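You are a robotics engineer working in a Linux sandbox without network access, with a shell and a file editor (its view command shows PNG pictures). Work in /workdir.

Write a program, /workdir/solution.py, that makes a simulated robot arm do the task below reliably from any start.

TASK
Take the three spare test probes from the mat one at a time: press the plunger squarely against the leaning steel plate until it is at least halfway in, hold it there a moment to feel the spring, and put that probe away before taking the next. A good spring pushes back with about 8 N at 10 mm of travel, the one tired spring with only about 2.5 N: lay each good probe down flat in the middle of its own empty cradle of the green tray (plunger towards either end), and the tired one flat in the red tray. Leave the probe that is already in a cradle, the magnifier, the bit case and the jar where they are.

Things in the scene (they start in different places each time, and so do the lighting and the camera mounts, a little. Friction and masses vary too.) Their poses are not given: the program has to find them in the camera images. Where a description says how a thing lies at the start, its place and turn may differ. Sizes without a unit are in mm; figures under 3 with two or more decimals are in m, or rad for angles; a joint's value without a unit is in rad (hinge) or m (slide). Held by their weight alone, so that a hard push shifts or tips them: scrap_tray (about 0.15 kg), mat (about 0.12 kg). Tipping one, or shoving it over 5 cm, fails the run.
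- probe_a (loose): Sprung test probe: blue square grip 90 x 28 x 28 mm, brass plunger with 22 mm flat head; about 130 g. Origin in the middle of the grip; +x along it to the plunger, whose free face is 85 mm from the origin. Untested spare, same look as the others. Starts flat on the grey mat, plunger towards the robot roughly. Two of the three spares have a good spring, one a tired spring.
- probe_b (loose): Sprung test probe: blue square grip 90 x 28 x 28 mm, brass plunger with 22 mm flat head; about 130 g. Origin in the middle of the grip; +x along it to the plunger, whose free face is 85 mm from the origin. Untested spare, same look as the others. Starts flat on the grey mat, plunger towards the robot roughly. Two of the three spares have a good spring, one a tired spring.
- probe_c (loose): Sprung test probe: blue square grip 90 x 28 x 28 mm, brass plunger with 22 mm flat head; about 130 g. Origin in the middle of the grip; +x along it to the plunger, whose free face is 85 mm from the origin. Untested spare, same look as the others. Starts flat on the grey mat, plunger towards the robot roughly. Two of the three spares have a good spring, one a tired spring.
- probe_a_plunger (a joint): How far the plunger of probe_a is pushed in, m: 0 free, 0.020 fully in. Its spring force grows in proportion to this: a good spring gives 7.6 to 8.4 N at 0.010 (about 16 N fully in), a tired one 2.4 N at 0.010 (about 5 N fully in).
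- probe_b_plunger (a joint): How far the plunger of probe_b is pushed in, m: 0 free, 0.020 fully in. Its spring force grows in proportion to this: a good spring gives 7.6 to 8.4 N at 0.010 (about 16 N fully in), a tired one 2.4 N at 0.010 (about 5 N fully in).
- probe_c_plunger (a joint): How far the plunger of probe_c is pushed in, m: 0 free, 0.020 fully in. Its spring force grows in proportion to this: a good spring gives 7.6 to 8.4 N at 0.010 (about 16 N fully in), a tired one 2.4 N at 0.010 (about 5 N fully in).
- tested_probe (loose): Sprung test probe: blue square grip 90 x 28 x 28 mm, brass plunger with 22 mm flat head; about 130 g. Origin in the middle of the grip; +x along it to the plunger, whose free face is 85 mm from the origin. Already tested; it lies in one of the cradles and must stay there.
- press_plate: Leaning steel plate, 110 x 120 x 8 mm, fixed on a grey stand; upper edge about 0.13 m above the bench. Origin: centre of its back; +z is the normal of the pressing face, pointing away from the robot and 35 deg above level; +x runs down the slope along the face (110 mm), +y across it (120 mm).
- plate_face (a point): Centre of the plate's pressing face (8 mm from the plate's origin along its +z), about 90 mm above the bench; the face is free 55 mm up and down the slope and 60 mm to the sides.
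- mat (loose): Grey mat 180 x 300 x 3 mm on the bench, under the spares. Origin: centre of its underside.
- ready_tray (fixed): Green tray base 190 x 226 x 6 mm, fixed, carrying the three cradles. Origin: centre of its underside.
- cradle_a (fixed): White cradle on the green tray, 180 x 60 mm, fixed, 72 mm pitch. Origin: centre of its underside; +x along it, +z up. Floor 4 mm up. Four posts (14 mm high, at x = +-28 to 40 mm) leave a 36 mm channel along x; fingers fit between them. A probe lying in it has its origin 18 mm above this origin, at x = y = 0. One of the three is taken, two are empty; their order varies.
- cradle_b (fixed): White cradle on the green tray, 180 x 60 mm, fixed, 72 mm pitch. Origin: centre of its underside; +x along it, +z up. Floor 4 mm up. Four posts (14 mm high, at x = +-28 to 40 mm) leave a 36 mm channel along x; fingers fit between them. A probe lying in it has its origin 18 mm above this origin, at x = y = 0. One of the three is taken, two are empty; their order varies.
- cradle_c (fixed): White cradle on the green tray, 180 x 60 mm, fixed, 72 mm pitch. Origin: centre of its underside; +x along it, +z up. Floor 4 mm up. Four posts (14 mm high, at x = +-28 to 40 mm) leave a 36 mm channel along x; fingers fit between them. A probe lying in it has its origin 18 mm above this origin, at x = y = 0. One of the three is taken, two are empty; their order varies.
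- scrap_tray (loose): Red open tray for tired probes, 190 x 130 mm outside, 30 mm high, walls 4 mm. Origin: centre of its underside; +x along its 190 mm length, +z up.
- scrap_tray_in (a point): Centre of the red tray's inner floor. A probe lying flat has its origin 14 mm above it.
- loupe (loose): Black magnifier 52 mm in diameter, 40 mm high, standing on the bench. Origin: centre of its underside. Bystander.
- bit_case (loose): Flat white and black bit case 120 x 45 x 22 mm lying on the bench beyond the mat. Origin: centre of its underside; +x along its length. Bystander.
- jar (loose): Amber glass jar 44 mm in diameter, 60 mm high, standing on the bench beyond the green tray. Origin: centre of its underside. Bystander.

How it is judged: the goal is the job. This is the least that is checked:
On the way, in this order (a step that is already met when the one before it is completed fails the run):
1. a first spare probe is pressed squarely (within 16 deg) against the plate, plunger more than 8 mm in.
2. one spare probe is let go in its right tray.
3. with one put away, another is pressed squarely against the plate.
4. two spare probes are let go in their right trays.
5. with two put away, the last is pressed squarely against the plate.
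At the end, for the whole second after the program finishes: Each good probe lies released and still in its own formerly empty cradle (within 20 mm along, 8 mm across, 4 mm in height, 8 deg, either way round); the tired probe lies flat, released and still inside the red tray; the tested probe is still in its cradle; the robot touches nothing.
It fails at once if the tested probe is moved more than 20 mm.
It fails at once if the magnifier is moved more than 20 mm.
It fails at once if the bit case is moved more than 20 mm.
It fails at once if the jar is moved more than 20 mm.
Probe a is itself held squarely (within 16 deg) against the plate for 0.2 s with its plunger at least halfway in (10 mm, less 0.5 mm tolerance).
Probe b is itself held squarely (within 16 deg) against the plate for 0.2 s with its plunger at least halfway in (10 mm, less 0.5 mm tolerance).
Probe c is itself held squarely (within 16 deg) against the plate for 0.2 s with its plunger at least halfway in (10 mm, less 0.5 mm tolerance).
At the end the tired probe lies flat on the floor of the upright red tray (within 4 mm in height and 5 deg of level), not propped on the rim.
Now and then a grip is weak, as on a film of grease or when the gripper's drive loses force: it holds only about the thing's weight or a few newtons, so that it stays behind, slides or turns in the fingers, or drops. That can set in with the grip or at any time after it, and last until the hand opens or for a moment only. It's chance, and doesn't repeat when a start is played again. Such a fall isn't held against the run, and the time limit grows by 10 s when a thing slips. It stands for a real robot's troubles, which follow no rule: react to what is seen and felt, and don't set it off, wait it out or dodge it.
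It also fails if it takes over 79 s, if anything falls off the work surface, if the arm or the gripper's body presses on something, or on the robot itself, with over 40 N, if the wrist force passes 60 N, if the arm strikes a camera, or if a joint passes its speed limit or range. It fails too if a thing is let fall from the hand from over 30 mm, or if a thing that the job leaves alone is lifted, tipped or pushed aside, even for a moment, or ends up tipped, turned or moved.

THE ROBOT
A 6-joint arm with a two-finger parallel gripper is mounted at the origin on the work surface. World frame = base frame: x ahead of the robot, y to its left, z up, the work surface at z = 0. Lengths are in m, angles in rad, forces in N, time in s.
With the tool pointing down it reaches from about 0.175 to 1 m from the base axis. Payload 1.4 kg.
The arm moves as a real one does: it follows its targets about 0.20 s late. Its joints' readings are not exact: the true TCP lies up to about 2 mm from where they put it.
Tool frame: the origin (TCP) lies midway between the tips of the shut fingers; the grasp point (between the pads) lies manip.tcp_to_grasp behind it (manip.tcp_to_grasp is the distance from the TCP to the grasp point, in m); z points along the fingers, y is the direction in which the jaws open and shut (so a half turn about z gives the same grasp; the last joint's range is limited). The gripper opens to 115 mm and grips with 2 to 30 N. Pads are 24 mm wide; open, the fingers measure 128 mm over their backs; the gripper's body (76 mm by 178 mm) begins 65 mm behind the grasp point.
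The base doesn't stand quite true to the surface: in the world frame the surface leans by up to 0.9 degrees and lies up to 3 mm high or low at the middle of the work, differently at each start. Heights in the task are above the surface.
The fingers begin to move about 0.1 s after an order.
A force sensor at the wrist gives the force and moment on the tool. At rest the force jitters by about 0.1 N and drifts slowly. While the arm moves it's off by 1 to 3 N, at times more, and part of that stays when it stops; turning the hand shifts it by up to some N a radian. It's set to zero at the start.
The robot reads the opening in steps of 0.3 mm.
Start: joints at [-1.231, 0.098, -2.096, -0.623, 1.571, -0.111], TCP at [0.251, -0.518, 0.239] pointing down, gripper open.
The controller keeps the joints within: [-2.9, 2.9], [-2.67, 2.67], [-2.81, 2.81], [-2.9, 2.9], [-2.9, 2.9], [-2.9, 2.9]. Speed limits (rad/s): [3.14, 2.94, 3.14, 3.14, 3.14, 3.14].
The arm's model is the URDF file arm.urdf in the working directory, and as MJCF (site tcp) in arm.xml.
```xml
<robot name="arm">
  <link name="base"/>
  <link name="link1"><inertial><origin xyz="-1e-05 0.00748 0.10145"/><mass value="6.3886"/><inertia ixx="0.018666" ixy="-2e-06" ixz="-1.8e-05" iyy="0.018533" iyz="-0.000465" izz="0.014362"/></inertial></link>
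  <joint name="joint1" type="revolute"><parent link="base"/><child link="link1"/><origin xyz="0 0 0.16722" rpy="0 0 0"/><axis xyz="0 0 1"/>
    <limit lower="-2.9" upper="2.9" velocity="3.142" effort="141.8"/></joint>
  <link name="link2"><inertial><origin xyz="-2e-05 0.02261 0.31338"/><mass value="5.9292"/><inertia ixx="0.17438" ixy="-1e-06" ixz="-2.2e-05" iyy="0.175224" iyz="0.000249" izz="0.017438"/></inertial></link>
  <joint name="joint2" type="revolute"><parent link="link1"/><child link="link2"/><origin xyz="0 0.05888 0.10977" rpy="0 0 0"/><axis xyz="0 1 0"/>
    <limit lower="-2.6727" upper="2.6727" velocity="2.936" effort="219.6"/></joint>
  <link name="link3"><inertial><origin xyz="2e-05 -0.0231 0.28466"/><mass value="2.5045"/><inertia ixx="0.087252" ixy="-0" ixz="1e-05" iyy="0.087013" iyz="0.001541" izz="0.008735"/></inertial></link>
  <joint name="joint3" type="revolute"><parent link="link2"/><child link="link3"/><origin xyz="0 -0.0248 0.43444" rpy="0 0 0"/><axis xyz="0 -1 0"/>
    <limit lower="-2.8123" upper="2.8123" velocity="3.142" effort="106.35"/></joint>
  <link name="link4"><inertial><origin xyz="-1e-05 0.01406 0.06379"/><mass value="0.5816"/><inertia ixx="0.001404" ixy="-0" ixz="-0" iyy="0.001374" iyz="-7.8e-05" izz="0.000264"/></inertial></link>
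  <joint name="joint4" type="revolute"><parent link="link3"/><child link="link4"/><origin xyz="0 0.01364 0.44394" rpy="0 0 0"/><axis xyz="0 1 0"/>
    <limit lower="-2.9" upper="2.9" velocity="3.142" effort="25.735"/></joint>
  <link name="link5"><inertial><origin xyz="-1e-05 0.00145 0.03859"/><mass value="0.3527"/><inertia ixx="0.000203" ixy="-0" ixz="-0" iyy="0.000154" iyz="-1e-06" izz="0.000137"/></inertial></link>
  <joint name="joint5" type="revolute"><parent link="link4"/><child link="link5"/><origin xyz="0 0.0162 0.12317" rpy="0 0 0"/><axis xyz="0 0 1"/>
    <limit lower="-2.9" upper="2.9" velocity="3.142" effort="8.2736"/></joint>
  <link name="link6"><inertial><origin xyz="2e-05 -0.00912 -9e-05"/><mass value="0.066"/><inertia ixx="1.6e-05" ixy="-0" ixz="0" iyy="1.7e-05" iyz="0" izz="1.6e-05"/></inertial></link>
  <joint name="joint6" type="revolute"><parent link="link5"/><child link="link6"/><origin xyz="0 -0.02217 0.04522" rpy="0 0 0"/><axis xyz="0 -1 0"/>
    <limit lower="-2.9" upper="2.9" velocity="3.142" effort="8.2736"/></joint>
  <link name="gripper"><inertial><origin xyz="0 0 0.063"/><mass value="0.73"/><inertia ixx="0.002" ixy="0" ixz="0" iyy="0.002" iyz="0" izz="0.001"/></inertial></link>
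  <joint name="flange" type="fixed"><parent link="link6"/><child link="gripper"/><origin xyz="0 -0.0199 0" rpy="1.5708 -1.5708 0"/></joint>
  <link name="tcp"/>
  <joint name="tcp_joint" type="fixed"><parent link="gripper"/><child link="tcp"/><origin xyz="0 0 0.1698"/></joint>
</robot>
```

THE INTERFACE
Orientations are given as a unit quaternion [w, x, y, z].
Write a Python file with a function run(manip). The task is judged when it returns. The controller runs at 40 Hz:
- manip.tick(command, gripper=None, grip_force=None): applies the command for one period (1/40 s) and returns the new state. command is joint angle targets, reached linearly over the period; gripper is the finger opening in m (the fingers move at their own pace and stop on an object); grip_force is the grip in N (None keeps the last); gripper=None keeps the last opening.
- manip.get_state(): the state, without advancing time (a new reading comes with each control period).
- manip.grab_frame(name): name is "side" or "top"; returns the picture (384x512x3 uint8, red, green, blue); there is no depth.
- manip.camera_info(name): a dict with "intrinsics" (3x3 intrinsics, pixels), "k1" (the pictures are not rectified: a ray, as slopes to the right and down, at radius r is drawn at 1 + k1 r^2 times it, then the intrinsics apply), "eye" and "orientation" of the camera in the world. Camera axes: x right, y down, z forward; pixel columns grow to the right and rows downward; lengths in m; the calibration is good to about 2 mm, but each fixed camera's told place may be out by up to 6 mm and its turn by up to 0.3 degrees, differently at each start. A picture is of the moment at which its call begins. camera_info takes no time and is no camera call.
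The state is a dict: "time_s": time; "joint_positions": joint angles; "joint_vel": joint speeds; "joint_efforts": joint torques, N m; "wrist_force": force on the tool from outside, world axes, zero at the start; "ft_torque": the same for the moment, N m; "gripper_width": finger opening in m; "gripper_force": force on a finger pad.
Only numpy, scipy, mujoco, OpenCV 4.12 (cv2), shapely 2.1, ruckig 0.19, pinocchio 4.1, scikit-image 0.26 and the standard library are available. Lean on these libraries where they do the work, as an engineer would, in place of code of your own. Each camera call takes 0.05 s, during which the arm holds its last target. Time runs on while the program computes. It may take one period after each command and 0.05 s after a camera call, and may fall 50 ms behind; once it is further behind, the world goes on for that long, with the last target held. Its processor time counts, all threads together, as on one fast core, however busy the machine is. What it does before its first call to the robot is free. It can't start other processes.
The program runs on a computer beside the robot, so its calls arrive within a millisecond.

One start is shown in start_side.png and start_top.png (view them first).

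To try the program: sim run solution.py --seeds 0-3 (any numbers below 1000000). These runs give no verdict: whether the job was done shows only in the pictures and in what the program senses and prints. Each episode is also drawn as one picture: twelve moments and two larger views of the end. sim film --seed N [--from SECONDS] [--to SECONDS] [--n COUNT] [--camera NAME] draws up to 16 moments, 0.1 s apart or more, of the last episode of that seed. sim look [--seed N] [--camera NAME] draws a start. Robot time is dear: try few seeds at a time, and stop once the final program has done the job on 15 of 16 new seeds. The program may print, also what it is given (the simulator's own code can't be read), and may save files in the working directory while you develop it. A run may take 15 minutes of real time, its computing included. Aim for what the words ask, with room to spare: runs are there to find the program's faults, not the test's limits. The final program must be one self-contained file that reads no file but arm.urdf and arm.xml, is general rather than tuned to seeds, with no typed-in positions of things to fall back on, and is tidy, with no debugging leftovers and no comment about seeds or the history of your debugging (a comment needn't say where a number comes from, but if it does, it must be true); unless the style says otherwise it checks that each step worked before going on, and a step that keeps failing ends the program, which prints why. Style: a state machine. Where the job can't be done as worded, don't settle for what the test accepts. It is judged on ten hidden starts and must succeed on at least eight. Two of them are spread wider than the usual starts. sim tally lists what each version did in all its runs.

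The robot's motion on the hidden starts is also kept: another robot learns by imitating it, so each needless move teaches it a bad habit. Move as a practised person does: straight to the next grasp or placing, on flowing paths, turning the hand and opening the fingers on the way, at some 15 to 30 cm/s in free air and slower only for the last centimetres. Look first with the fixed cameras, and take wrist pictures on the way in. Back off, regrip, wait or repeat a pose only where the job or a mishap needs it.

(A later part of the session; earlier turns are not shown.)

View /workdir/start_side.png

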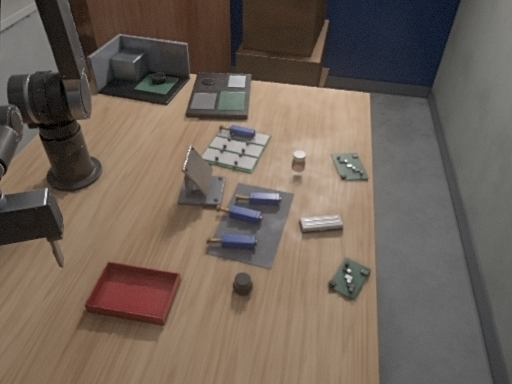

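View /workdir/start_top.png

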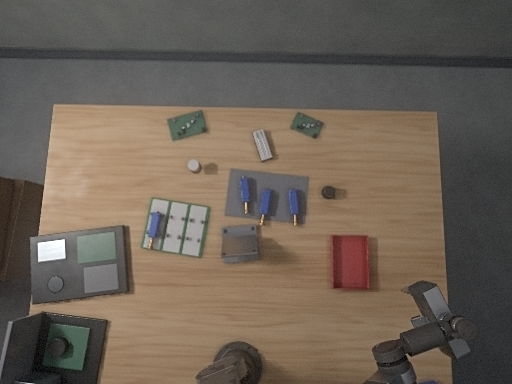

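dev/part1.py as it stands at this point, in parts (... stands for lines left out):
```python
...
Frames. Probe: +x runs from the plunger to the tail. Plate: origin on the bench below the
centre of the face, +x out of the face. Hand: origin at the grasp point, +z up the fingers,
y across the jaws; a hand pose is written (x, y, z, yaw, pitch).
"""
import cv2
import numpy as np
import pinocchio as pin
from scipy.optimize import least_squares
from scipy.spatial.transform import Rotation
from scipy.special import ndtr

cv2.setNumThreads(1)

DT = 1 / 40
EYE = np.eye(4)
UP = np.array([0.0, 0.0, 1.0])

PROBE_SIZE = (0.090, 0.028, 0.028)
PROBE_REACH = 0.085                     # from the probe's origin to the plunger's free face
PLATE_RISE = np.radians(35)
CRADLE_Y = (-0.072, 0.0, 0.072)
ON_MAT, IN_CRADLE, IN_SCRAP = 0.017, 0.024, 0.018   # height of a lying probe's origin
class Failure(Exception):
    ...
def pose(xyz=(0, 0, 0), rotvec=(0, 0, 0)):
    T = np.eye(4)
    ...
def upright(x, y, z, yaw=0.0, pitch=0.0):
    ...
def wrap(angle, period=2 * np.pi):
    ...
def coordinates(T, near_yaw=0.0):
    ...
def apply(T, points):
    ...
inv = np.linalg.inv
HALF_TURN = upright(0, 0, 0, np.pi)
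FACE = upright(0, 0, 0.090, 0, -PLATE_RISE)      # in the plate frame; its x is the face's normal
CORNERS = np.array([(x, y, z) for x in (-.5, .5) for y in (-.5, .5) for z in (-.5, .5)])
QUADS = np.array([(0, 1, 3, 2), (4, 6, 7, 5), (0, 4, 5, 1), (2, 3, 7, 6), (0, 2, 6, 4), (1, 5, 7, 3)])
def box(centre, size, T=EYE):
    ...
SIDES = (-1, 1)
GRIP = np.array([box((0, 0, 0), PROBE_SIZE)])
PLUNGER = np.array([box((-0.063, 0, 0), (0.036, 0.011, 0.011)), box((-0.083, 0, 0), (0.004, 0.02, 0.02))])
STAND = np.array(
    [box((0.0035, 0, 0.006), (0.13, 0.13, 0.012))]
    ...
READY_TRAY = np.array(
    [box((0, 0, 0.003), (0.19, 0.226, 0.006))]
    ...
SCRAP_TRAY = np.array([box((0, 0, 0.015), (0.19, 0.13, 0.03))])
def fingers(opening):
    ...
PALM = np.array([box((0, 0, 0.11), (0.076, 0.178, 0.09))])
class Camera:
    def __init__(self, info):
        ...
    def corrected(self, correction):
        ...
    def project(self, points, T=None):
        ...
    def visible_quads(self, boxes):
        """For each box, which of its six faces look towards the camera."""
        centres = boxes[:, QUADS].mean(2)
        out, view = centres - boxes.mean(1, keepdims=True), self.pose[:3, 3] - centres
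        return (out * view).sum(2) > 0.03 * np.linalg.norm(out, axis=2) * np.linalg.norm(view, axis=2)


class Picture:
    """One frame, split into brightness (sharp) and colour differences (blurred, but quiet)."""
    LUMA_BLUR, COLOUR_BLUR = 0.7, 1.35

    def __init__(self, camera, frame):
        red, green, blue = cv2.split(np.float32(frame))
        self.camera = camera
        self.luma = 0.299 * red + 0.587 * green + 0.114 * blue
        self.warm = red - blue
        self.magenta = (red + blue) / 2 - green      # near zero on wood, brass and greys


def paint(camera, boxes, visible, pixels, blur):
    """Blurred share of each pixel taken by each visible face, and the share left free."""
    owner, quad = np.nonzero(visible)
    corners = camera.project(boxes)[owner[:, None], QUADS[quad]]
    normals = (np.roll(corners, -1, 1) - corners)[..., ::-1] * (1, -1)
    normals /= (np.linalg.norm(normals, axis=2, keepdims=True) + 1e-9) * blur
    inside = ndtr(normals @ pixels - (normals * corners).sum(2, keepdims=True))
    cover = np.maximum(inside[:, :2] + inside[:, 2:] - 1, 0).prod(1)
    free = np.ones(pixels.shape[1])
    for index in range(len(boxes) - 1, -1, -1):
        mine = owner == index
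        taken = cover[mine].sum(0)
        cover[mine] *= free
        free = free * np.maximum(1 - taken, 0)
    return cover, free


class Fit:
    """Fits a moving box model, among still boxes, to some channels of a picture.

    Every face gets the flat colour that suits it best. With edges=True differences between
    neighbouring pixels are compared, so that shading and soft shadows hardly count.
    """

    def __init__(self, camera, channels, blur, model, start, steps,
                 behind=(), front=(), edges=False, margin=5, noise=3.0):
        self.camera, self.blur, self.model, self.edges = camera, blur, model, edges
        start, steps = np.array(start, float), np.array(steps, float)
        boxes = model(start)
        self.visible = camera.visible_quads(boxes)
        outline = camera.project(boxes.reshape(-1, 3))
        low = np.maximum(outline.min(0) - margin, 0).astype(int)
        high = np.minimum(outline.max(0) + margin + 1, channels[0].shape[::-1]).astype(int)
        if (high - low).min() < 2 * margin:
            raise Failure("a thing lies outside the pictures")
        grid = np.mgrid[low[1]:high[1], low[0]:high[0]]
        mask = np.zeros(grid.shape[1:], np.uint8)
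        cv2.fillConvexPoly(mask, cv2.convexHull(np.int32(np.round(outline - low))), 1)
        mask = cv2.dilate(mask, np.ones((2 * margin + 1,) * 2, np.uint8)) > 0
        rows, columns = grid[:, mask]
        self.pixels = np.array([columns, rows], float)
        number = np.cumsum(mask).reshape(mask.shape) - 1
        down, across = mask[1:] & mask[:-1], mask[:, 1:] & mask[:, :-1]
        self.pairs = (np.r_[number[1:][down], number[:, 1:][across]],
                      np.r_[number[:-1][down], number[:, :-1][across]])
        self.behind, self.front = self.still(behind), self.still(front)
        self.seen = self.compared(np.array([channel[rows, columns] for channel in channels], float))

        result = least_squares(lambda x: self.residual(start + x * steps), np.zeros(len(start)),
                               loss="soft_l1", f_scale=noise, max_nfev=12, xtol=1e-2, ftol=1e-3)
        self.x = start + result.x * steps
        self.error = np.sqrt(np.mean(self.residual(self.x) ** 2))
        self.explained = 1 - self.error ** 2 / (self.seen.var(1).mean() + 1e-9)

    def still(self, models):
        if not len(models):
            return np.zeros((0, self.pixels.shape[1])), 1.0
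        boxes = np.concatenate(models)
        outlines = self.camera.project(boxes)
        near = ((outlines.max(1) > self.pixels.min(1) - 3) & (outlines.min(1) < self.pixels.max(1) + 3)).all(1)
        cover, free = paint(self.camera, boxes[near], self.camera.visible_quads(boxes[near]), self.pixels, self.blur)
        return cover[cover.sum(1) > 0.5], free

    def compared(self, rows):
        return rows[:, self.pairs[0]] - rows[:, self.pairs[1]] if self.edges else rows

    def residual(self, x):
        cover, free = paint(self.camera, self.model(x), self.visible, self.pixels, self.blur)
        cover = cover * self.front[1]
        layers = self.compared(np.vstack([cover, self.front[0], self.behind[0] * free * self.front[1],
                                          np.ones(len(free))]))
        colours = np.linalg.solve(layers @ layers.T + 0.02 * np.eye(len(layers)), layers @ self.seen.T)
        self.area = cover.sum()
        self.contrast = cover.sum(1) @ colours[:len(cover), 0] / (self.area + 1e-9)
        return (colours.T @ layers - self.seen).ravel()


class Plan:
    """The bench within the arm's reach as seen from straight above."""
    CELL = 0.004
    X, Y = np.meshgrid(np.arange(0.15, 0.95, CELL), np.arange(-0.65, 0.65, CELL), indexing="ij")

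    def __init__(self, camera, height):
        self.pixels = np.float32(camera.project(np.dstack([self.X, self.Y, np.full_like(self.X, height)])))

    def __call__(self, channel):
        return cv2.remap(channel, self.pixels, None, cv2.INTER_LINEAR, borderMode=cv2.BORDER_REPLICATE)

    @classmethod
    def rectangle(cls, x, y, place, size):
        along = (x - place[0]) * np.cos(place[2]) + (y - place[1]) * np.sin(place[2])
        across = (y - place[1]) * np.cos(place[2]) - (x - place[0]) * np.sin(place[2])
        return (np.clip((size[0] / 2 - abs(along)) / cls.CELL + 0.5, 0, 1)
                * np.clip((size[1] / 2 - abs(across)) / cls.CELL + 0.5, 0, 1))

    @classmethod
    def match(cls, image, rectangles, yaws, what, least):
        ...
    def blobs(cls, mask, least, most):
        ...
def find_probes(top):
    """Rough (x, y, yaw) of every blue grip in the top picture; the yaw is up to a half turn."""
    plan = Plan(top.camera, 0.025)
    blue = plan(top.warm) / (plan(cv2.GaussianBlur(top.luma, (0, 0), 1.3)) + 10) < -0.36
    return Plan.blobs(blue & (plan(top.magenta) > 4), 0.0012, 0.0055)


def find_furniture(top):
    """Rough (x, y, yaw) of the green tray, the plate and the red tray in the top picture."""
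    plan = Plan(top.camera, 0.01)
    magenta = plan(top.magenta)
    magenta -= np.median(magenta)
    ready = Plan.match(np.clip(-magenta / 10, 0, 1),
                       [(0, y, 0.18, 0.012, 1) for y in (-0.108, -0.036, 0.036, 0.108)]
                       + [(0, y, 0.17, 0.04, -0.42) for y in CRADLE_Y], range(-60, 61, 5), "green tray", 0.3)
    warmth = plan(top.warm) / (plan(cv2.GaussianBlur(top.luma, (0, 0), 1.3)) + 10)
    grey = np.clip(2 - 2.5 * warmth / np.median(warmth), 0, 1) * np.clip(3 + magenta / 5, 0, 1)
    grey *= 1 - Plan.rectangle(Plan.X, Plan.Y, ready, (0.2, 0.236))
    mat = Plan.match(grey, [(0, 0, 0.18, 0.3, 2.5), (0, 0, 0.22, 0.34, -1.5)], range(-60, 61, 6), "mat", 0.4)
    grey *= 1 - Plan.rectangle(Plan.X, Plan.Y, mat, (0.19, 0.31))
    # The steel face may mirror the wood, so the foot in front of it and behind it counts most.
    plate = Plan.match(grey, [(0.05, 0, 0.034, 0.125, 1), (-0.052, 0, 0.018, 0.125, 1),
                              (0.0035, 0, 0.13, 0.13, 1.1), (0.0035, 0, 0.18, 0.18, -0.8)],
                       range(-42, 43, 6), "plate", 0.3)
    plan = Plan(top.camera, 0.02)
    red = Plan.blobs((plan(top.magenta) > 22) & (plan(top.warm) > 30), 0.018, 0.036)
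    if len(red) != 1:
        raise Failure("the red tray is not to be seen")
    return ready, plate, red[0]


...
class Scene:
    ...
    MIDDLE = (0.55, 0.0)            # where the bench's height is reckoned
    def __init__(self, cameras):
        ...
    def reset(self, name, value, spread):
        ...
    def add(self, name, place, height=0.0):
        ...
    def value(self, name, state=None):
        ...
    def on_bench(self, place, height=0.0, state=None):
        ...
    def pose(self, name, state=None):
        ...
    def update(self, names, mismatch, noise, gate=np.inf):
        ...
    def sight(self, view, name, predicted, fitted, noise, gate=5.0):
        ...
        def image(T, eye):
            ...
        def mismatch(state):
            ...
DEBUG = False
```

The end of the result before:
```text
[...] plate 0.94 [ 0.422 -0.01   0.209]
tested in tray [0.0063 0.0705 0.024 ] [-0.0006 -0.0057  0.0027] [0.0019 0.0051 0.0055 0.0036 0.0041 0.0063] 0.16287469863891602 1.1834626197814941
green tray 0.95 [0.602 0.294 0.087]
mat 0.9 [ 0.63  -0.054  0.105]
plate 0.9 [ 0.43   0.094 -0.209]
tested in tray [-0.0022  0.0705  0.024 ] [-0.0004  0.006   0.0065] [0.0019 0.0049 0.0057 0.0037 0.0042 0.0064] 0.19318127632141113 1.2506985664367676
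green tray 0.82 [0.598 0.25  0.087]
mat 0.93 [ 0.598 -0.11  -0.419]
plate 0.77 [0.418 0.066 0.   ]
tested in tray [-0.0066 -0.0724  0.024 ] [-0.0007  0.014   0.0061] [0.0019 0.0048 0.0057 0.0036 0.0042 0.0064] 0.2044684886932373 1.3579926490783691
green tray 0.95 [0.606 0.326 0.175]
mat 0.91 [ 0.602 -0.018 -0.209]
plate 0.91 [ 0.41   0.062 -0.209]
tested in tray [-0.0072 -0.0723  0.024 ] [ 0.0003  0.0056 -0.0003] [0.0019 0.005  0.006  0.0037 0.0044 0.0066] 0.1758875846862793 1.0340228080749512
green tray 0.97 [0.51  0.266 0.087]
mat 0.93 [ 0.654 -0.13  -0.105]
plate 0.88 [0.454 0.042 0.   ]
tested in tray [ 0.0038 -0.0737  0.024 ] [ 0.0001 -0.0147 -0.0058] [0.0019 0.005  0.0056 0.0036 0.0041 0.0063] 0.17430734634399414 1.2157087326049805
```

```bash
cd /workdir/dev; cat > t5.py <<'E'
from part1 import *
import pickle
from scipy.ndimage import shift,gaussian_filter
np.set_printoptions(precision=2,suppress=True,linewidth=200)
# chroma vs luma shift and blur, measured on red-tray / mat borders (luma and chroma both step there)
for k in range(0,10,2):
  d=pickle.load(open(f'../data/s{k}.pkl','rb'))
  for v in('top','side'):
    cams={n:Camera(d[n+'_info']) for n in('top','side')}; P={n:Picture(cams[n],(d[n].astype(float)+d[n+'2'])/2) for n in cams}
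    r,p,s=find_furniture(P['top']); pic=P[v];cam=cams[v]; out=[]
    top=np.array([box((0,0,.0095),(.19,.226,.001))]+[box((0,y,.0105),(.18,.06,.0005)) for y in CRADLE_Y])
    pr=[q for q in find_probes(P['top']) if Plan.rectangle(q[0],q[1],r,(.19,.226))][0]
    fr=[apply(upright(pr[0],pr[1],.024,pr[2]),np.r_[GRIP,PLUNGER])]
    mod=lambda x:apply(upright(x[0],x[1],0,x[2]),READY_TRAY)
    x=Fit(cam,[pic.magenta],1.35,mod,r,(.003,.003,.04),front=fr).x
    for ch,b,e in((pic.luma,.7,True),(pic.magenta,1.35,False),(pic.magenta,1.35,True),(pic.warm,1.35,True)):
        f=Fit(cam,[ch],b,mod,x,(.003,.003,.04),front=fr,edges=e); out.append(cam.project(np.r_[f.x[:2],.01]))
    print(k,v,out[0],*[o-out[0] for o in out[1:]],[round(Fit(cam,[pic.magenta],b,mod,x,(.003,.003,.04),front=fr).error,2) for b in(1,1.2,1.4,1.6,1.8)],[round(Fit(cam,[pic.luma],b,mod,x,(.003,.003,.04),front=fr,edges=True).error,2) for b in(.4,.55,.7,.9)])
t=[]
for k in (0,1,7,9):
  d=pickle.load(open(f'../data/s{k}.pkl','rb')); pic=Picture(None,d['side']); sl=np.s_[120:270,190:310]
  t.append(np.vstack([cv2.resize(i,None,fx=4,fy=4,interpolation=0) for i in (d['side'][sl][...,::-1],np.dstack([np.uint8(np.clip(pic.magenta[sl]*8+100,0,255))]*3))]))
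cv2.imwrite('/tmp/m.png',np.hstack(t))
E
OMP_NUM_THREADS=1 python3 t5.py
```

View /tmp/m.png

```text
0 top [162.55 189.41] [0.34 0.41] [0.36 0.27] [0.33 0.37] [np.float64(2.43), np.float64(2.16), np.float64(1.94), np.float64(1.78), np.float64(1.72)] [np.float64(10.68), np.float64(10.23), np.float64(10.14), np.float64(10.44)]
0 side [279.11 139.23] [0.33 0.05] [ 0.09 -0.1 ] [ 0.01 -0.18] [np.float64(1.51), np.float64(1.42), np.float64(1.34), np.float64(1.28), np.float64(1.23)] [np.float64(14.57), np.float64(14.38), np.float64(14.33), np.float64(14.5)]
2 top [162.41 194.7 ] [0.43 0.26] [0.5  0.19] [0.3 0.2] [np.float64(2.22), np.float64(1.97), np.float64(1.78), np.float64(1.66), np.float64(1.63)] [np.float64(7.96), np.float64(7.72), np.float64(7.79), np.float64(8.16)]
2 side [283.61 143.65] [-0.01 -0.17] [-0.01 -0.16] [-0.16  0.75] [np.float64(1.86), np.float64(1.66), np.float64(1.5), np.float64(1.37), np.float64(1.27)] [np.float64(11.2), np.float64(10.95), np.float64(10.87), np.float64(11.06)]
4 top [155.62 227.04] [ 0.55 -0.06] [0.54 0.03] [0.62 0.2 ] [np.float64(2.6), np.float64(2.26), np.float64(1.97), np.float64(1.76), np.float64(1.66)] [np.float64(10.24), np.float64(10.02), np.float64(10.12), np.float64(10.46)]
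4 side [233.67 135.03] [-0.38  0.08] [-0.37  0.01] [0.11 0.22] [np.float64(2.55), np.float64(2.44), np.float64(2.36), np.float64(2.31), np.float64(2.27)] [np.float64(12.8), np.float64(12.59), np.float64(12.53), np.float64(12.62)]
6 top [168.1  188.18] [0.43 0.42] [0.48 0.32] [0.07 0.48] [np.float64(1.96), np.float64(1.73), np.float64(1.54), np.float64(1.43), np.float64(1.4)] [np.float64(8.67), np.float64(8.4), np.float64(8.42), np.float64(8.67)]
6 side [271.37 140.75] [ 0.01 -0.27] [ 0.02 -0.29] [0.03 0.42] [np.float64(1.6), np.float64(1.37), np.float64(1.2), np.float64(1.09), np.float64(1.0)] [np.float64(10.71), np.float64(10.5), np.float64(10.54), np.float64(10.81)]
8 top [158.52 183.1 ] [0.5  0.35] [0.52 0.29] [0.4  0.44] [np.float64(2.36), np.float64(2.03), np.float64(1.75), np.float64(1.55), np.float64(1.46)] [np.float64(9.71), np.float64(9.44), np.float64(9.43), np.float64(9.64)]
8 side [274.57 127.2 ] [-0.2  -0.16] [-0.23 -0.2 ] [-0.11 -0.19] [np.float64(2.63), np.float64(2.48), np.float64(2.34), np.float64(2.22), np.float64(2.12)] [np.float64(11.99), np.float64(11.83), np.float64(11.82), np.float64(11.95)]
```

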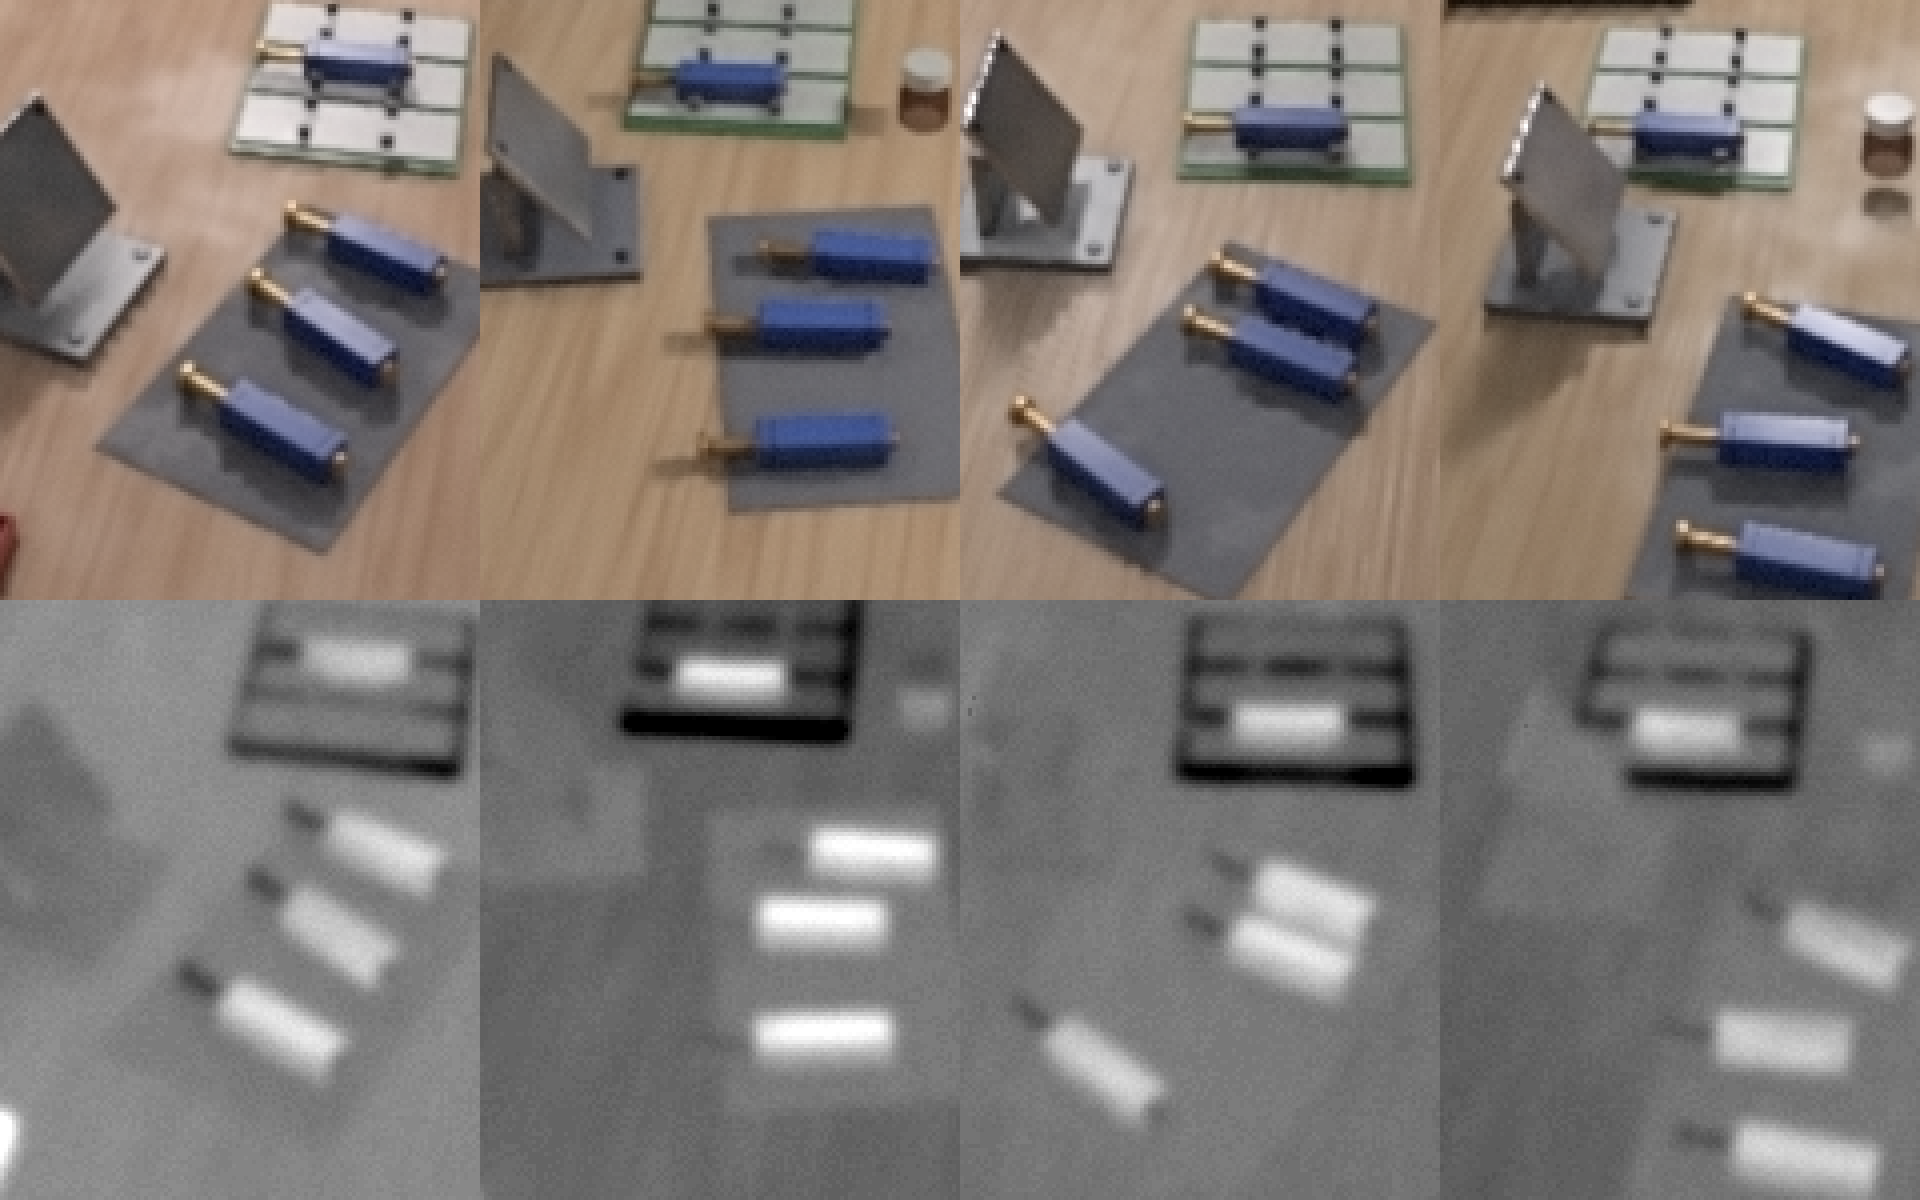

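```bash
cd /workdir/dev; python3 - <<'E'
s=open('part1.py').read()
a=s.index('class Picture:'); b=s.index('class Plan:')
s=s[:a]+'''class Picture:
    """One frame, split into brightness (sharp) and colour differences (blurred, but quiet)."""
    LUMA_BLUR, COLOUR_BLUR = 0.65, 1.8

    def __init__(self, camera, frame):
        red, green, blue = cv2.split(np.float32(frame))
        self.camera = camera
        self.luma = 0.299 * red + 0.587 * green + 0.114 * blue
        self.soft = cv2.GaussianBlur(self.luma, (0, 0), 1.7)
        self.warm = red - blue
        self.magenta = (red + blue) / 2 - green      # near zero on wood, brass and greys


def paint(camera, boxes, visible, pixels, blur):
    """Blurred share of each pixel taken by each visible face, and the share left free."""
    owner, quad = np.nonzero(visible)
    corners = camera.project(boxes)[owner[:, None], QUADS[quad]]
    normals = (np.roll(corners, -1, 1) - corners)[..., ::-1] * (1, -1)
    normals /= (np.linalg.norm(normals, axis=2, keepdims=True) + 1e-9) * blur
    distance = np.float32(normals @ pixels - (normals * corners).sum(2, keepdims=True))
    inside = np.tanh(distance * (0.798 + 0.0357 * distance * distance)) / 2      # normal cdf - 1/2
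    cover = np.maximum(inside[:, :2] + inside[:, 2:], 0).prod(1)
    free = np.ones(pixels.shape[1], np.float32)
    for index in range(len(boxes) - 1, -1, -1):
        mine = owner == index
        taken = cover[mine].sum(0)
        cover[mine] *= free
        free = free * np.maximum(1 - taken, 0)
    return cover, free


class Fit:
    """Fits a moving box model, among still boxes, to a picture.

    Every face gets the flat colour that suits it best, drawn towards the mean of its box.
    The mode "magenta" compares that channel pixel by pixel. "soft" and "sharp" compare the
    differences between neighbouring pixels, so that shading and shadows hardly count.
    """

    def __init__(self, picture, mode, model, start, steps, behind=(), front=()):
        channels, self.blur, self.edges, margin, noise, self.likeness = {
            "magenta": ([picture.magenta], Picture.COLOUR_BLUR, False, 5, 2.0, LM),
            "soft": ([2 * picture.warm, picture.soft], Picture.COLOUR_BLUR, True, 5, 2.0, LS),
            "sharp": ([picture.luma], Picture.LUMA_BLUR, True, 3, 4.0, LL)}[mode]
        self.camera, self.model = picture.camera, model
        start, steps = np.array(start, float), np.array(steps, float)
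        boxes = model(start)
        self.visible = self.camera.visible_quads(boxes)
        outline = self.camera.project(boxes.reshape(-1, 3))
        low = np.maximum(outline.min(0) - margin, 0).astype(int)
        high = np.minimum(outline.max(0) + margin + 1, picture.luma.shape[::-1]).astype(int)
        if (high - low).min() < 2 * margin:
            raise Failure("a thing lies outside the pictures")
        grid = np.mgrid[low[1]:high[1], low[0]:high[0]]
        mask = np.zeros(grid.shape[1:], np.uint8)
        cv2.fillConvexPoly(mask, cv2.convexHull(np.int32(np.round(outline - low))), 1)
        mask = cv2.dilate(mask, np.ones((2 * margin + 1,) * 2, np.uint8)) > 0
        rows, columns = grid[:, mask]
        self.pixels = np.array([columns, rows], float)
        number = np.cumsum(mask).reshape(mask.shape) - 1
        down, across = mask[1:] & mask[:-1], mask[:, 1:] & mask[:, :-1]
        self.pairs = (np.r_[number[1:][down], number[:, 1:][across]],
                      np.r_[number[:-1][down], number[:, :-1][across]])
        self.seen = self.compared(np.array([channel[rows, columns] for channel in channels], float))
        self.front, self.unhidden, front_tie = self.still(front)
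        self.behind, _, behind_tie = self.still(behind)
        self.tie = block_diag(self.tied(self.visible), front_tie, behind_tie, 1e-3)

        result = least_squares(lambda x: self.residual(start + (x - 100) * steps), np.full(len(start), 100.0),
                               diff_step=2e-4, loss="soft_l1", f_scale=noise, max_nfev=10, xtol=3e-4, ftol=1e-4, x_scale=0.01)
        self.x = start + (result.x - 100) * steps
        self.error = np.sqrt(np.mean(self.residual(self.x) ** 2))
        self.explained = 1 - self.error ** 2 / (self.seen.var(1).mean() + 1e-9)

    def tied(self, visible):
        """Penalty on the colour differences between the faces of one box."""
        owner = np.nonzero(visible)[0]
        same = owner[:, None] == owner
        return (self.likeness + 0.01) * np.eye(len(owner)) - self.likeness * same / same.sum(1)

    def still(self, models):
        boxes = np.concatenate([np.zeros((0, 8, 3)), *models])
        outlines = self.camera.project(boxes)
        boxes = boxes[((outlines.max(1) > self.pixels.min(1) - 3) & (outlines.min(1) < self.pixels.max(1) + 3)).all(1)]
        visible = self.camera.visible_quads(boxes)
        return *paint(self.camera, boxes, visible, self.pixels, self.blur), self.tied(visible)

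    def compared(self, rows):
        return rows[:, self.pairs[0]] - rows[:, self.pairs[1]] if self.edges else rows

    def residual(self, x):
        cover, free = paint(self.camera, self.model(x), self.visible, self.pixels, self.blur)
        cover = cover * self.unhidden
        layers = self.compared(np.vstack([cover, self.front, self.behind * (free * self.unhidden),
                                          np.ones(len(free))]))
        colours = np.linalg.solve(layers @ layers.T + self.tie, layers @ self.seen.T)
        self.area = cover.sum()
        self.contrast = cover.sum(1) @ colours[:len(cover), 0] / (self.area + 1e-9)
        return (colours.T @ layers - self.seen).ravel()


'''+s[b:]
s=s.replace('from scipy.special import ndtr\n','').replace('from scipy.optimize','from scipy.linalg import block_diag\nfrom scipy.optimize').replace('cv2.GaussianBlur(top.luma, (0, 0), 1.3)','top.soft')
s+='LM,LS,LL=3,.1,.1\n'
open('part1.py','w').write(s)
E
cat > t6.py <<'E'
import part1; from part1 import *
import pickle,time,sys
np.set_printoptions(precision=2,suppress=True,linewidth=200)
STEPS=(.003,.003,.04)
KN=np.array([box((.048,0,0),(.006,.009,.009))]); FULL=np.r_[PLUNGER,GRIP,KN]
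D=[]
for k in range(10):
    d=pickle.load(open(f'../data/s{k}.pkl','rb'))
    cams={n:Camera(d[n+'_info']) for n in('top','side')}; P={n:Picture(cams[n],d[n]) for n in cams}
    ready,plate,red=find_furniture(P['top']); pr=find_probes(P['top']); assert len(pr)==4
    pr.sort(key=lambda p:Plan.rectangle(p[0],p[1],ready,(.19,.226))); D.append((cams,P,ready,plate,pr))
U=lambda x,h:upright(x[0],x[1],h,x[2])
for LM,LL in((.3,.02),(3,.1),(30,.5)):
  part1.LM,part1.LL=LM,LL; R={};T={}
  for cams,P,ready,plate,pr in D:
    for v in cams:
      pic=P[v]
      def F(key,mode,m,h,x,**kw):
        t=time.time(); f=Fit(pic,mode,lambda x:apply(U(x,h),m),x,STEPS,**kw); T.setdefault((key,mode),[]).append(time.time()-t)
        R.setdefault((key,v,mode),[]).append(np.r_[f.x[:2]*1e3,np.degrees(f.x[2])]); return f.x
      for i in range(3):
        oth=[apply(U(pr[j],.017),GRIP) for j in range(3) if j!=i]
        x=F('probe','magenta',GRIP,.017,pr[i],behind=oth); F('probe','sharp',FULL,.017,x,behind=oth); F('probe','soft',FULL,.017,x,behind=oth)
      fr=[apply(U(pr[3],.024),np.r_[GRIP,PLUNGER]),apply(U(plate,0),STAND[4:5])]
      x=F('ready','magenta',READY_TRAY,0,ready,front=fr); F('ready','sharp',READY_TRAY,0,x,front=fr)
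  print('LM',LM,'LL',LL,{k:round(np.mean(t),3) for k,t in T.items()})
  R={k:np.array(x) for k,x in R.items()}
  for key in('probe','ready'):
    for v in cams:
      e=R[key,v,'magenta']-R[key,v,'sharp']; print('  ',key,v,'mag-sharp',e.mean(0),e.std(0))
  for m in('magenta','sharp','soft'):
    e=(R['probe','top',m]-R['probe','side',m]).reshape(10,3,3); print('  probe top-side',m,e.mean((0,1)),np.sqrt(((e[:,0]+e[:,2]-2*e[:,1])**2).mean(0)/6),e[...,2].std())
  for m in('magenta','sharp'):
    e=(R['ready','top',m]-R['ready','side',m]); print('  ready top-side',m,e.mean(0),e.std(0))
E
OMP_NUM_THREADS=1 python3 t6.py
```

```text
LM 0.3 LL 0.02 {('probe', 'magenta'): np.float64(0.01), ('probe', 'sharp'): np.float64(0.024), ('probe', 'soft'): np.float64(0.022), ('ready', 'magenta'): np.float64(0.045), ('ready', 'sharp'): np.float64(0.058)}
   probe top mag-sharp [-1.01  0.2  -0.25] [1.4  1.77 1.32]
   probe side mag-sharp [ 1.   -0.48 -0.64] [1.8  1.76 1.46]
   ready top mag-sharp [-0.67 -1.3   0.02] [0.64 0.26 0.07]
   ready side mag-sharp [-0.39  2.63 -0.11] [0.96 1.71 0.44]
  probe top-side magenta [-0.72  1.42  0.45] [1.24 2.57 0.94] 1.0563795122743236
  probe top-side sharp [1.29 0.75 0.07] [2.18 3.46 1.88] 1.8139165423771089
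  probe top-side soft [ 1.55  1.81 -0.77] [0.79 3.51 0.93] 1.67986187922292
  ready top-side magenta [ 1.26 -0.54 -0.07] [7.05 8.57 0.43]
  ready top-side sharp [ 1.54  3.4  -0.19] [7.03 8.89 0.5 ]
LM 3 LL 0.1 {('probe', 'magenta'): np.float64(0.011), ('probe', 'sharp'): np.float64(0.024), ('probe', 'soft'): np.float64(0.022), ('ready', 'magenta'): np.float64(0.043), ('ready', 'sharp'): np.float64(0.066)}
   probe top mag-sharp [ 0.21 -0.2  -0.27] [1.32 1.73 0.97]
   probe side mag-sharp [ 0.86 -0.43 -0.6 ] [1.82 1.83 1.52]
   ready top mag-sharp [-0.49 -0.94  0.01] [0.48 0.17 0.07]
   ready side mag-sharp [-0.26  3.31 -0.06] [0.78 0.98 0.34]
  probe top-side magenta [1.   1.2  0.46] [0.94 2.56 1.06] 1.1174677901066854
  probe top-side sharp [1.65 0.97 0.13] [2.01 3.3  1.19] 1.7524122459757994
  probe top-side soft [ 1.57  1.81 -0.78] [0.79 3.51 0.93] 1.6750924204658648
  ready top-side magenta [ 1.28 -0.86 -0.12] [6.93 8.51 0.43]
  ready top-side sharp [ 1.51  3.39 -0.18] [7.03 8.89 0.5 ]
LM 30 LL 0.5 {('probe', 'magenta'): np.float64(0.01), ('probe', 'sharp'): np.float64(0.022), ('probe', 'soft'): np.float64(0.022), ('ready', 'magenta'): np.float64(0.039), ('ready', 'sharp'): np.float64(0.061)}
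   probe top mag-sharp [ 1.11 -0.2  -0.21] [1.08 1.94 1.02]
   probe side mag-sharp [ 0.52 -0.1  -0.67] [1.39 1.52 1.28]
   ready top mag-sharp [-0.42 -0.84  0.01] [0.43 0.14 0.07]
   ready side mag-sharp [-0.21  2.76 -0.  ] [0.65 0.68 0.28]
  probe top-side magenta [2.36 0.99 0.41] [0.88 3.46 0.98] 1.148595736866946
  probe top-side sharp [ 1.77  1.09 -0.05] [1.59 3.98 1.  ] 1.6825026727865788
  probe top-side soft [ 1.57  1.81 -0.78] [0.79 3.51 0.95] 1.6788329019742119
  ready top-side magenta [ 1.27 -0.21 -0.16] [6.79 8.63 0.43]
  ready top-side sharp [ 1.47  3.4  -0.17] [7.   8.91 0.49]
```

```bash
cd /workdir/dev; sed -i 's/^LM,LS,LL=.*/LM,LS,LL=6,.1,.2/' part1.py; cat > part2.py <<'E'


# ---------------------------------------------------------------- paths

def surface_points(boxes, spacing=0.012):
    """Points along the edges of the boxes and across their undersides."""
    points = []
    for corners in boxes:
        axes = corners[[4, 2, 1]] - corners[0]
        counts = [np.linspace(0, 1, 2 + int(np.linalg.norm(axis) / spacing)) for axis in axes]
        grid = np.stack(np.meshgrid(*counts), -1).reshape(-1, 3)
        points.append(corners[0] + grid[((grid % 1 == 0).sum(1) >= 2) | (grid[:, 2] == 0)] @ axes)
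    return np.vstack(points)


def clearance(points, boxes):
    """Least distance from the points to the boxes; negative inside."""
    least = np.inf
    for corners in boxes:
        axes = corners[[4, 2, 1]] - corners[0]
        size = np.linalg.norm(axes, axis=1)
        beyond = abs((points - corners.mean(0)) @ (axes.T / size)) - size / 2
        least = min(least, (np.linalg.norm(np.maximum(beyond, 0), axis=1) + np.minimum(beyond.max(1), 0)).min())
    return least


def smoothstep(u):
    u = np.clip(u, 0, 1)
    return u * u * (3 - 2 * u)


def rounded_path(start, vias, goal, straight):
    """Hand poses along a polyline with rounded corners.

    Its first and last stretch, of the lengths in straight, keep their direction and do not turn.
    """
    knots = [start[:3], *vias, goal[:3]]
    legs = np.maximum(np.linalg.norm(np.diff(knots, axis=0), axis=1), 1e-6)
    room = legs / 2
    room[0], room[-1] = max(legs[0] - straight[0], 0), max(legs[-1] - straight[1], 0)
    u = np.linspace(0, 1, 30)[:, None]
    points = [knots[0]]
    for i in range(1, len(knots) - 1):
        before = knots[i] + (knots[i - 1] - knots[i]) * min(room[i - 1], 0.14) / legs[i - 1]
        after = knots[i] + (knots[i + 1] - knots[i]) * min(room[i], 0.14) / legs[i]
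        points.extend((1 - u) ** 2 * before + 2 * u * (1 - u) * knots[i] + u ** 2 * after)
    points = np.array(points + [knots[-1]])
    run = np.r_[0, np.cumsum(np.linalg.norm(np.diff(points, axis=0), axis=1) + 1e-9)]
    even = np.linspace(0, run[-1], 160)
    ends = np.minimum(straight, run[-1] / 3)
    turned = smoothstep((even - ends[0]) / (run[-1] - ends.sum()))[:, None]
    return np.column_stack([np.interp(even, run, axis) for axis in points.T]
                           + [start[3:] + turned * (goal[3:] - start[3:])])


def timed(path, top_speed=0.29, arrival=0.05):
    """One hand pose per control period along the path, from rest to rest."""
    acceleration, lever = 0.9, 0.2              # a turn of 1 rad counts as this much way
    steps = np.diff(path * (1, 1, 1, lever, lever), axis=0)
    lengths = np.linalg.norm(steps, axis=1) + 1e-9
    run = np.r_[0, np.cumsum(lengths)]
    bend = np.linalg.norm(np.diff(steps / lengths[:, None], axis=0), axis=1) / lengths[1:]
    speed = np.r_[0, np.sqrt(1.5 * acceleration / (bend + 1e-6)), 0]
    speed = np.minimum(np.minimum(speed, top_speed), arrival + 4 * (run[-1] - run))
    for i, length in enumerate(lengths):
        speed[i + 1] = min(speed[i + 1], np.sqrt(speed[i] ** 2 + 2 * acceleration * length))
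    for i, length in reversed(list(enumerate(lengths))):
        speed[i] = min(speed[i], np.sqrt(speed[i + 1] ** 2 + 2 * acceleration * length))
    times = np.r_[0, np.cumsum(2 * lengths / (speed[1:] + speed[:-1]))]
    progress = np.interp(np.arange(-3, times[-1] / DT + 5) * DT, times, run)
    progress = np.convolve(progress, np.ones(5) / 5, "valid")
    return np.column_stack([np.interp(progress, run, axis) for axis in path.T])


# ---------------------------------------------------------------- arm

class Arm:
    """The robot, commanded in hand poses."""
    LIMITS = np.array([2.9, 2.67, 2.81, 2.9, 2.9, 2.9]) - 0.04
    STEP = 0.8 * 2.94 * DT                      # largest change of a joint target in one period

    def __init__(self, manip):
        self.model = pin.buildModelFromUrdf("arm.urdf")
        self.data, self.tcp = self.model.createData(), self.model.getFrameId("tcp")
        self.manip = manip
        self.hand_in_tool = pose((0, 0, -manip.tcp_to_grasp), (np.pi, 0, 0))
        self.state = manip.get_state()
        self.joints = np.array(self.state["joint_positions"])
        self.target = self.home = coordinates(self.hand())
        self.opening = self.state["gripper_width"]
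        self.forces = deque([np.array(self.state["wrist_force"])], maxlen=8)

    @property
    def width(self):
        return self.state["gripper_width"]

    def force(self, samples=3):
        return np.mean(list(self.forces)[-samples:], axis=0)

    def hand(self):
        """The hand's measured pose."""
        pin.framesForwardKinematics(self.model, self.data, np.array(self.state["joint_positions"]))
        return self.data.oMf[self.tcp].homogeneous @ self.hand_in_tool

    def solve(self, target, joints):
        """Joint angles near the given ones that put the hand at target."""
        goal = pin.SE3(upright(*target) @ inv(self.hand_in_tool))
        for _ in range(40):
            J = pin.computeFrameJacobian(self.model, self.data, joints, self.tcp)
            error = pin.log6(pin.updateFramePlacement(self.model, self.data, self.tcp).actInv(goal)).vector
            if np.linalg.norm(error) < 1e-5:
                return joints
            step = J.T @ np.linalg.solve(J @ J.T + 1e-6 * np.eye(6), error)
            joints = joints + step * min(1, 0.3 / abs(step).max())
        return None

    def spare_range(self, target):
        """How far the joints stay from their limits with the hand at target."""
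        heading = np.arctan2(target[1], target[0])
        joints = self.solve(target, np.r_[heading, self.joints[1:5], heading - target[3]])
        return -1.0 if joints is None else (self.LIMITS - abs(joints)).min()

    def tick(self, target=None):
        """Commands the hand pose for one period, or for more where a joint would be too fast."""
        goal = self.joints
        if target is not None:
            goal, self.target = self.solve(target, self.joints), np.array(target)
            if goal is None or (abs(goal) > self.LIMITS).any():
                raise Failure("the way leads out of the arm's reach")
        periods = 1 + int(abs(goal - self.joints).max() / self.STEP)
        for joints in np.linspace(self.joints, goal, periods + 1)[1:]:
            self.state = self.manip.tick(joints, gripper=self.opening, grip_force=GRIP_FORCE)
            self.forces.append(np.array(self.state["wrist_force"]))
        self.joints = goal

    def lag(self):
        return np.linalg.norm(self.hand()[:3, 3] - self.target[:3])

    def grab(self, name, camera):
        """A picture and the hand's pose at that moment."""
        self.state = self.manip.get_state()
        return self.hand(), Picture(camera, self.manip.grab_frame(name))
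E
cat > exp1.py <<'E'
GRIP_FORCE=30
from collections import deque
STEPS=(.003,.003,.04)
def run(manip):
    arm=Arm(manip); cams={n:Camera(manip.camera_info(n)) for n in('top','side')}
    P={n:arm.grab(n,cams[n])[1] for n in cams}
    sc=Scene(cams); ready,plate,red=find_furniture(P['top']); pr=find_probes(P['top'])
    pr.sort(key=lambda p:(Plan.rectangle(p[0],p[1],ready,(.19,.226)),p[1]))
    sc.add('ready',ready);sc.add('plate',plate);sc.add('scrap',red)
    for i,p in enumerate(pr): sc.add(i,p,IN_CRADLE if i==3 else ON_MAT)
    M=lambda n,m:apply(sc.pose(n),m)
    for v in cams:
        pic=P[v]
        def F(n,model,mode,x=None,**kw): return Fit(pic,mode,lambda x:apply(sc.on_bench(x,sc.heights[n]),model),sc.value(n) if x is None else x,STEPS,**kw).x
        def S(n,x,noise): sc.sight(v,n,lambda s:sc.pose(n,s),sc.on_bench(x,sc.heights[n]),noise)
        for i in range(4): S(i,F(i,GRIP,'magenta',behind=[M('ready',READY_TRAY)]+[M(j,GRIP) for j in range(4) if j!=i]),(.4,.5,.02))
        fr=[M(3,GRIP),M(3,PLUNGER),M('plate',STAND[4:5])]
        S('ready',F('ready',READY_TRAY,'magenta',front=fr),(.3,.4,.006))
        S('plate',F('plate',STAND,'sharp',F('plate',STAND,'soft')),(.4,.4,.015))
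    arm.tick(); print('t',arm.state['time_s'])
    def go(vias,goal,straight,**kw):
        for p in timed(rounded_path(arm.target,vias,goal,straight),**kw): arm.tick(p)
    def wait(t):
        for _ in range(int(t/DT)): arm.tick()
    def look():
        for n in cams: arm.grab(n,cams[n])
    for i in range(3):
        g=coordinates(sc.pose(i)@upright(0,0,.005)); arm.opening=.055
        go(([arm.target[:3]+UP*.1] if i else [])+[g[:3]+UP*.1],g,(.025,.03)); wait(.3); look(); arm.opening=0; wait(.8); look()
        G=upright(0,0,-.005); face=sc.pose('plate')@FACE
        h=lambda d:coordinates(face@upright(PROBE_REACH+d,0,0)@inv(G))
        go([g[:3]+UP*.1,h(.06)[:3]],h(.012),(.02,.01)); wait(.6); look(); wait(.1)
        go([],h(-.013),(0,0),top_speed=(.02,.035,.05)[i]); wait(.7); look(); wait(.1)
        go([],h(.012),(0,0),top_speed=.05); wait(.5)
        go([h(.06)[:3],g[:3]+UP*.1],g+(0,0,.025,0,0),(.01,.01)); wait(.3); look()
        f0=arm.force(); p=arm.target.copy()
        while p[2]>g[2]-.005 and arm.force(1)[2]-f0[2]<3:
            p[2]-=(.03 if p[2]>g[2]+.005 else .008)*DT; arm.tick(p)
        wait(.4); arm.opening=.05; wait(.6); look()
    go([],arm.target+(0,0,.1,0,0),(0,0))
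E
cat > rec.py <<'E'

# ---- development recorder
import pickle as _p, os as _o
_run=run
class _Rec:
    def __init__(s,m): s.m=m; s.tcp_to_grasp=m.tcp_to_grasp; s.L=dict(ticks=[],frames=[],info={})
    def tick(s,q,gripper=None,grip_force=None):
        st=s.m.tick(q,gripper=gripper,grip_force=grip_force); s.L['ticks'].append((np.array(q),gripper,st)); return st
    def get_state(s): return s.m.get_state()
    def camera_info(s,n): s.L['info'][n]=i=s.m.camera_info(n); return i
    def grab_frame(s,n):
        st=s.m.get_state(); f=s.m.grab_frame(n); s.L['frames'].append((n,st,f)); return f
def run(manip):
    r=_Rec(manip)
    try: _run(r)
    finally:
        _o.makedirs('/workdir/logs',exist_ok=True)
        fn='/workdir/logs/%.4f.pkl'%r.L['info']['side']['eye'][0]; _p.dump(r.L,open(fn,'wb')); print('log',fn)
E
cat part1.py part2.py exp1.py rec.py > ../exp.py; cd ..; sim run exp.py --seeds 0
```

```text
seed 0: stopped at 0.48 s: the program stopped with an error, or used up its computing time (0.48 s, 0.36 s of it while the program computed)
  peaks (forces smoothed over 0.04 s; joint_speed as a share of its limit): {'wrist_N': 0.03, 'joint_speed': 0.0}
  printed:
    Traceback (most recent call last):
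      File "/workdir/exp.py", line 583, in run
        try: _run(r)
             ~~~~^^^
      File "/workdir/exp.py", line 557, in run
        go(([arm.target[:3]+UP*.1] if i else [])+[g[:3]+UP*.1],g,(.025,.03)); wait(.3); look(); arm.opening=0; wait(.8); look()
        ~~^^^^^^^^^^^^^^^^^^^^^^^^^^^^^^^^^^^^^^^^^^^^^^^^^^^^^^^^^^^^^^^^^^
      File "/workdir/exp.py", line 550, in go
        for p in timed(rounded_path(arm.target,vias,goal,straight),**kw): arm.tick(p)
                                                                          ~~~~~~~~^^^
      File "/workdir/exp.py", line 515, in tick
        raise Failure("the way leads out of the arm's reach")
    program.Failure: the way leads out of the arm's reach
    t 0.4833
    log /workdir/logs/0.7439.pkl
1 run
```

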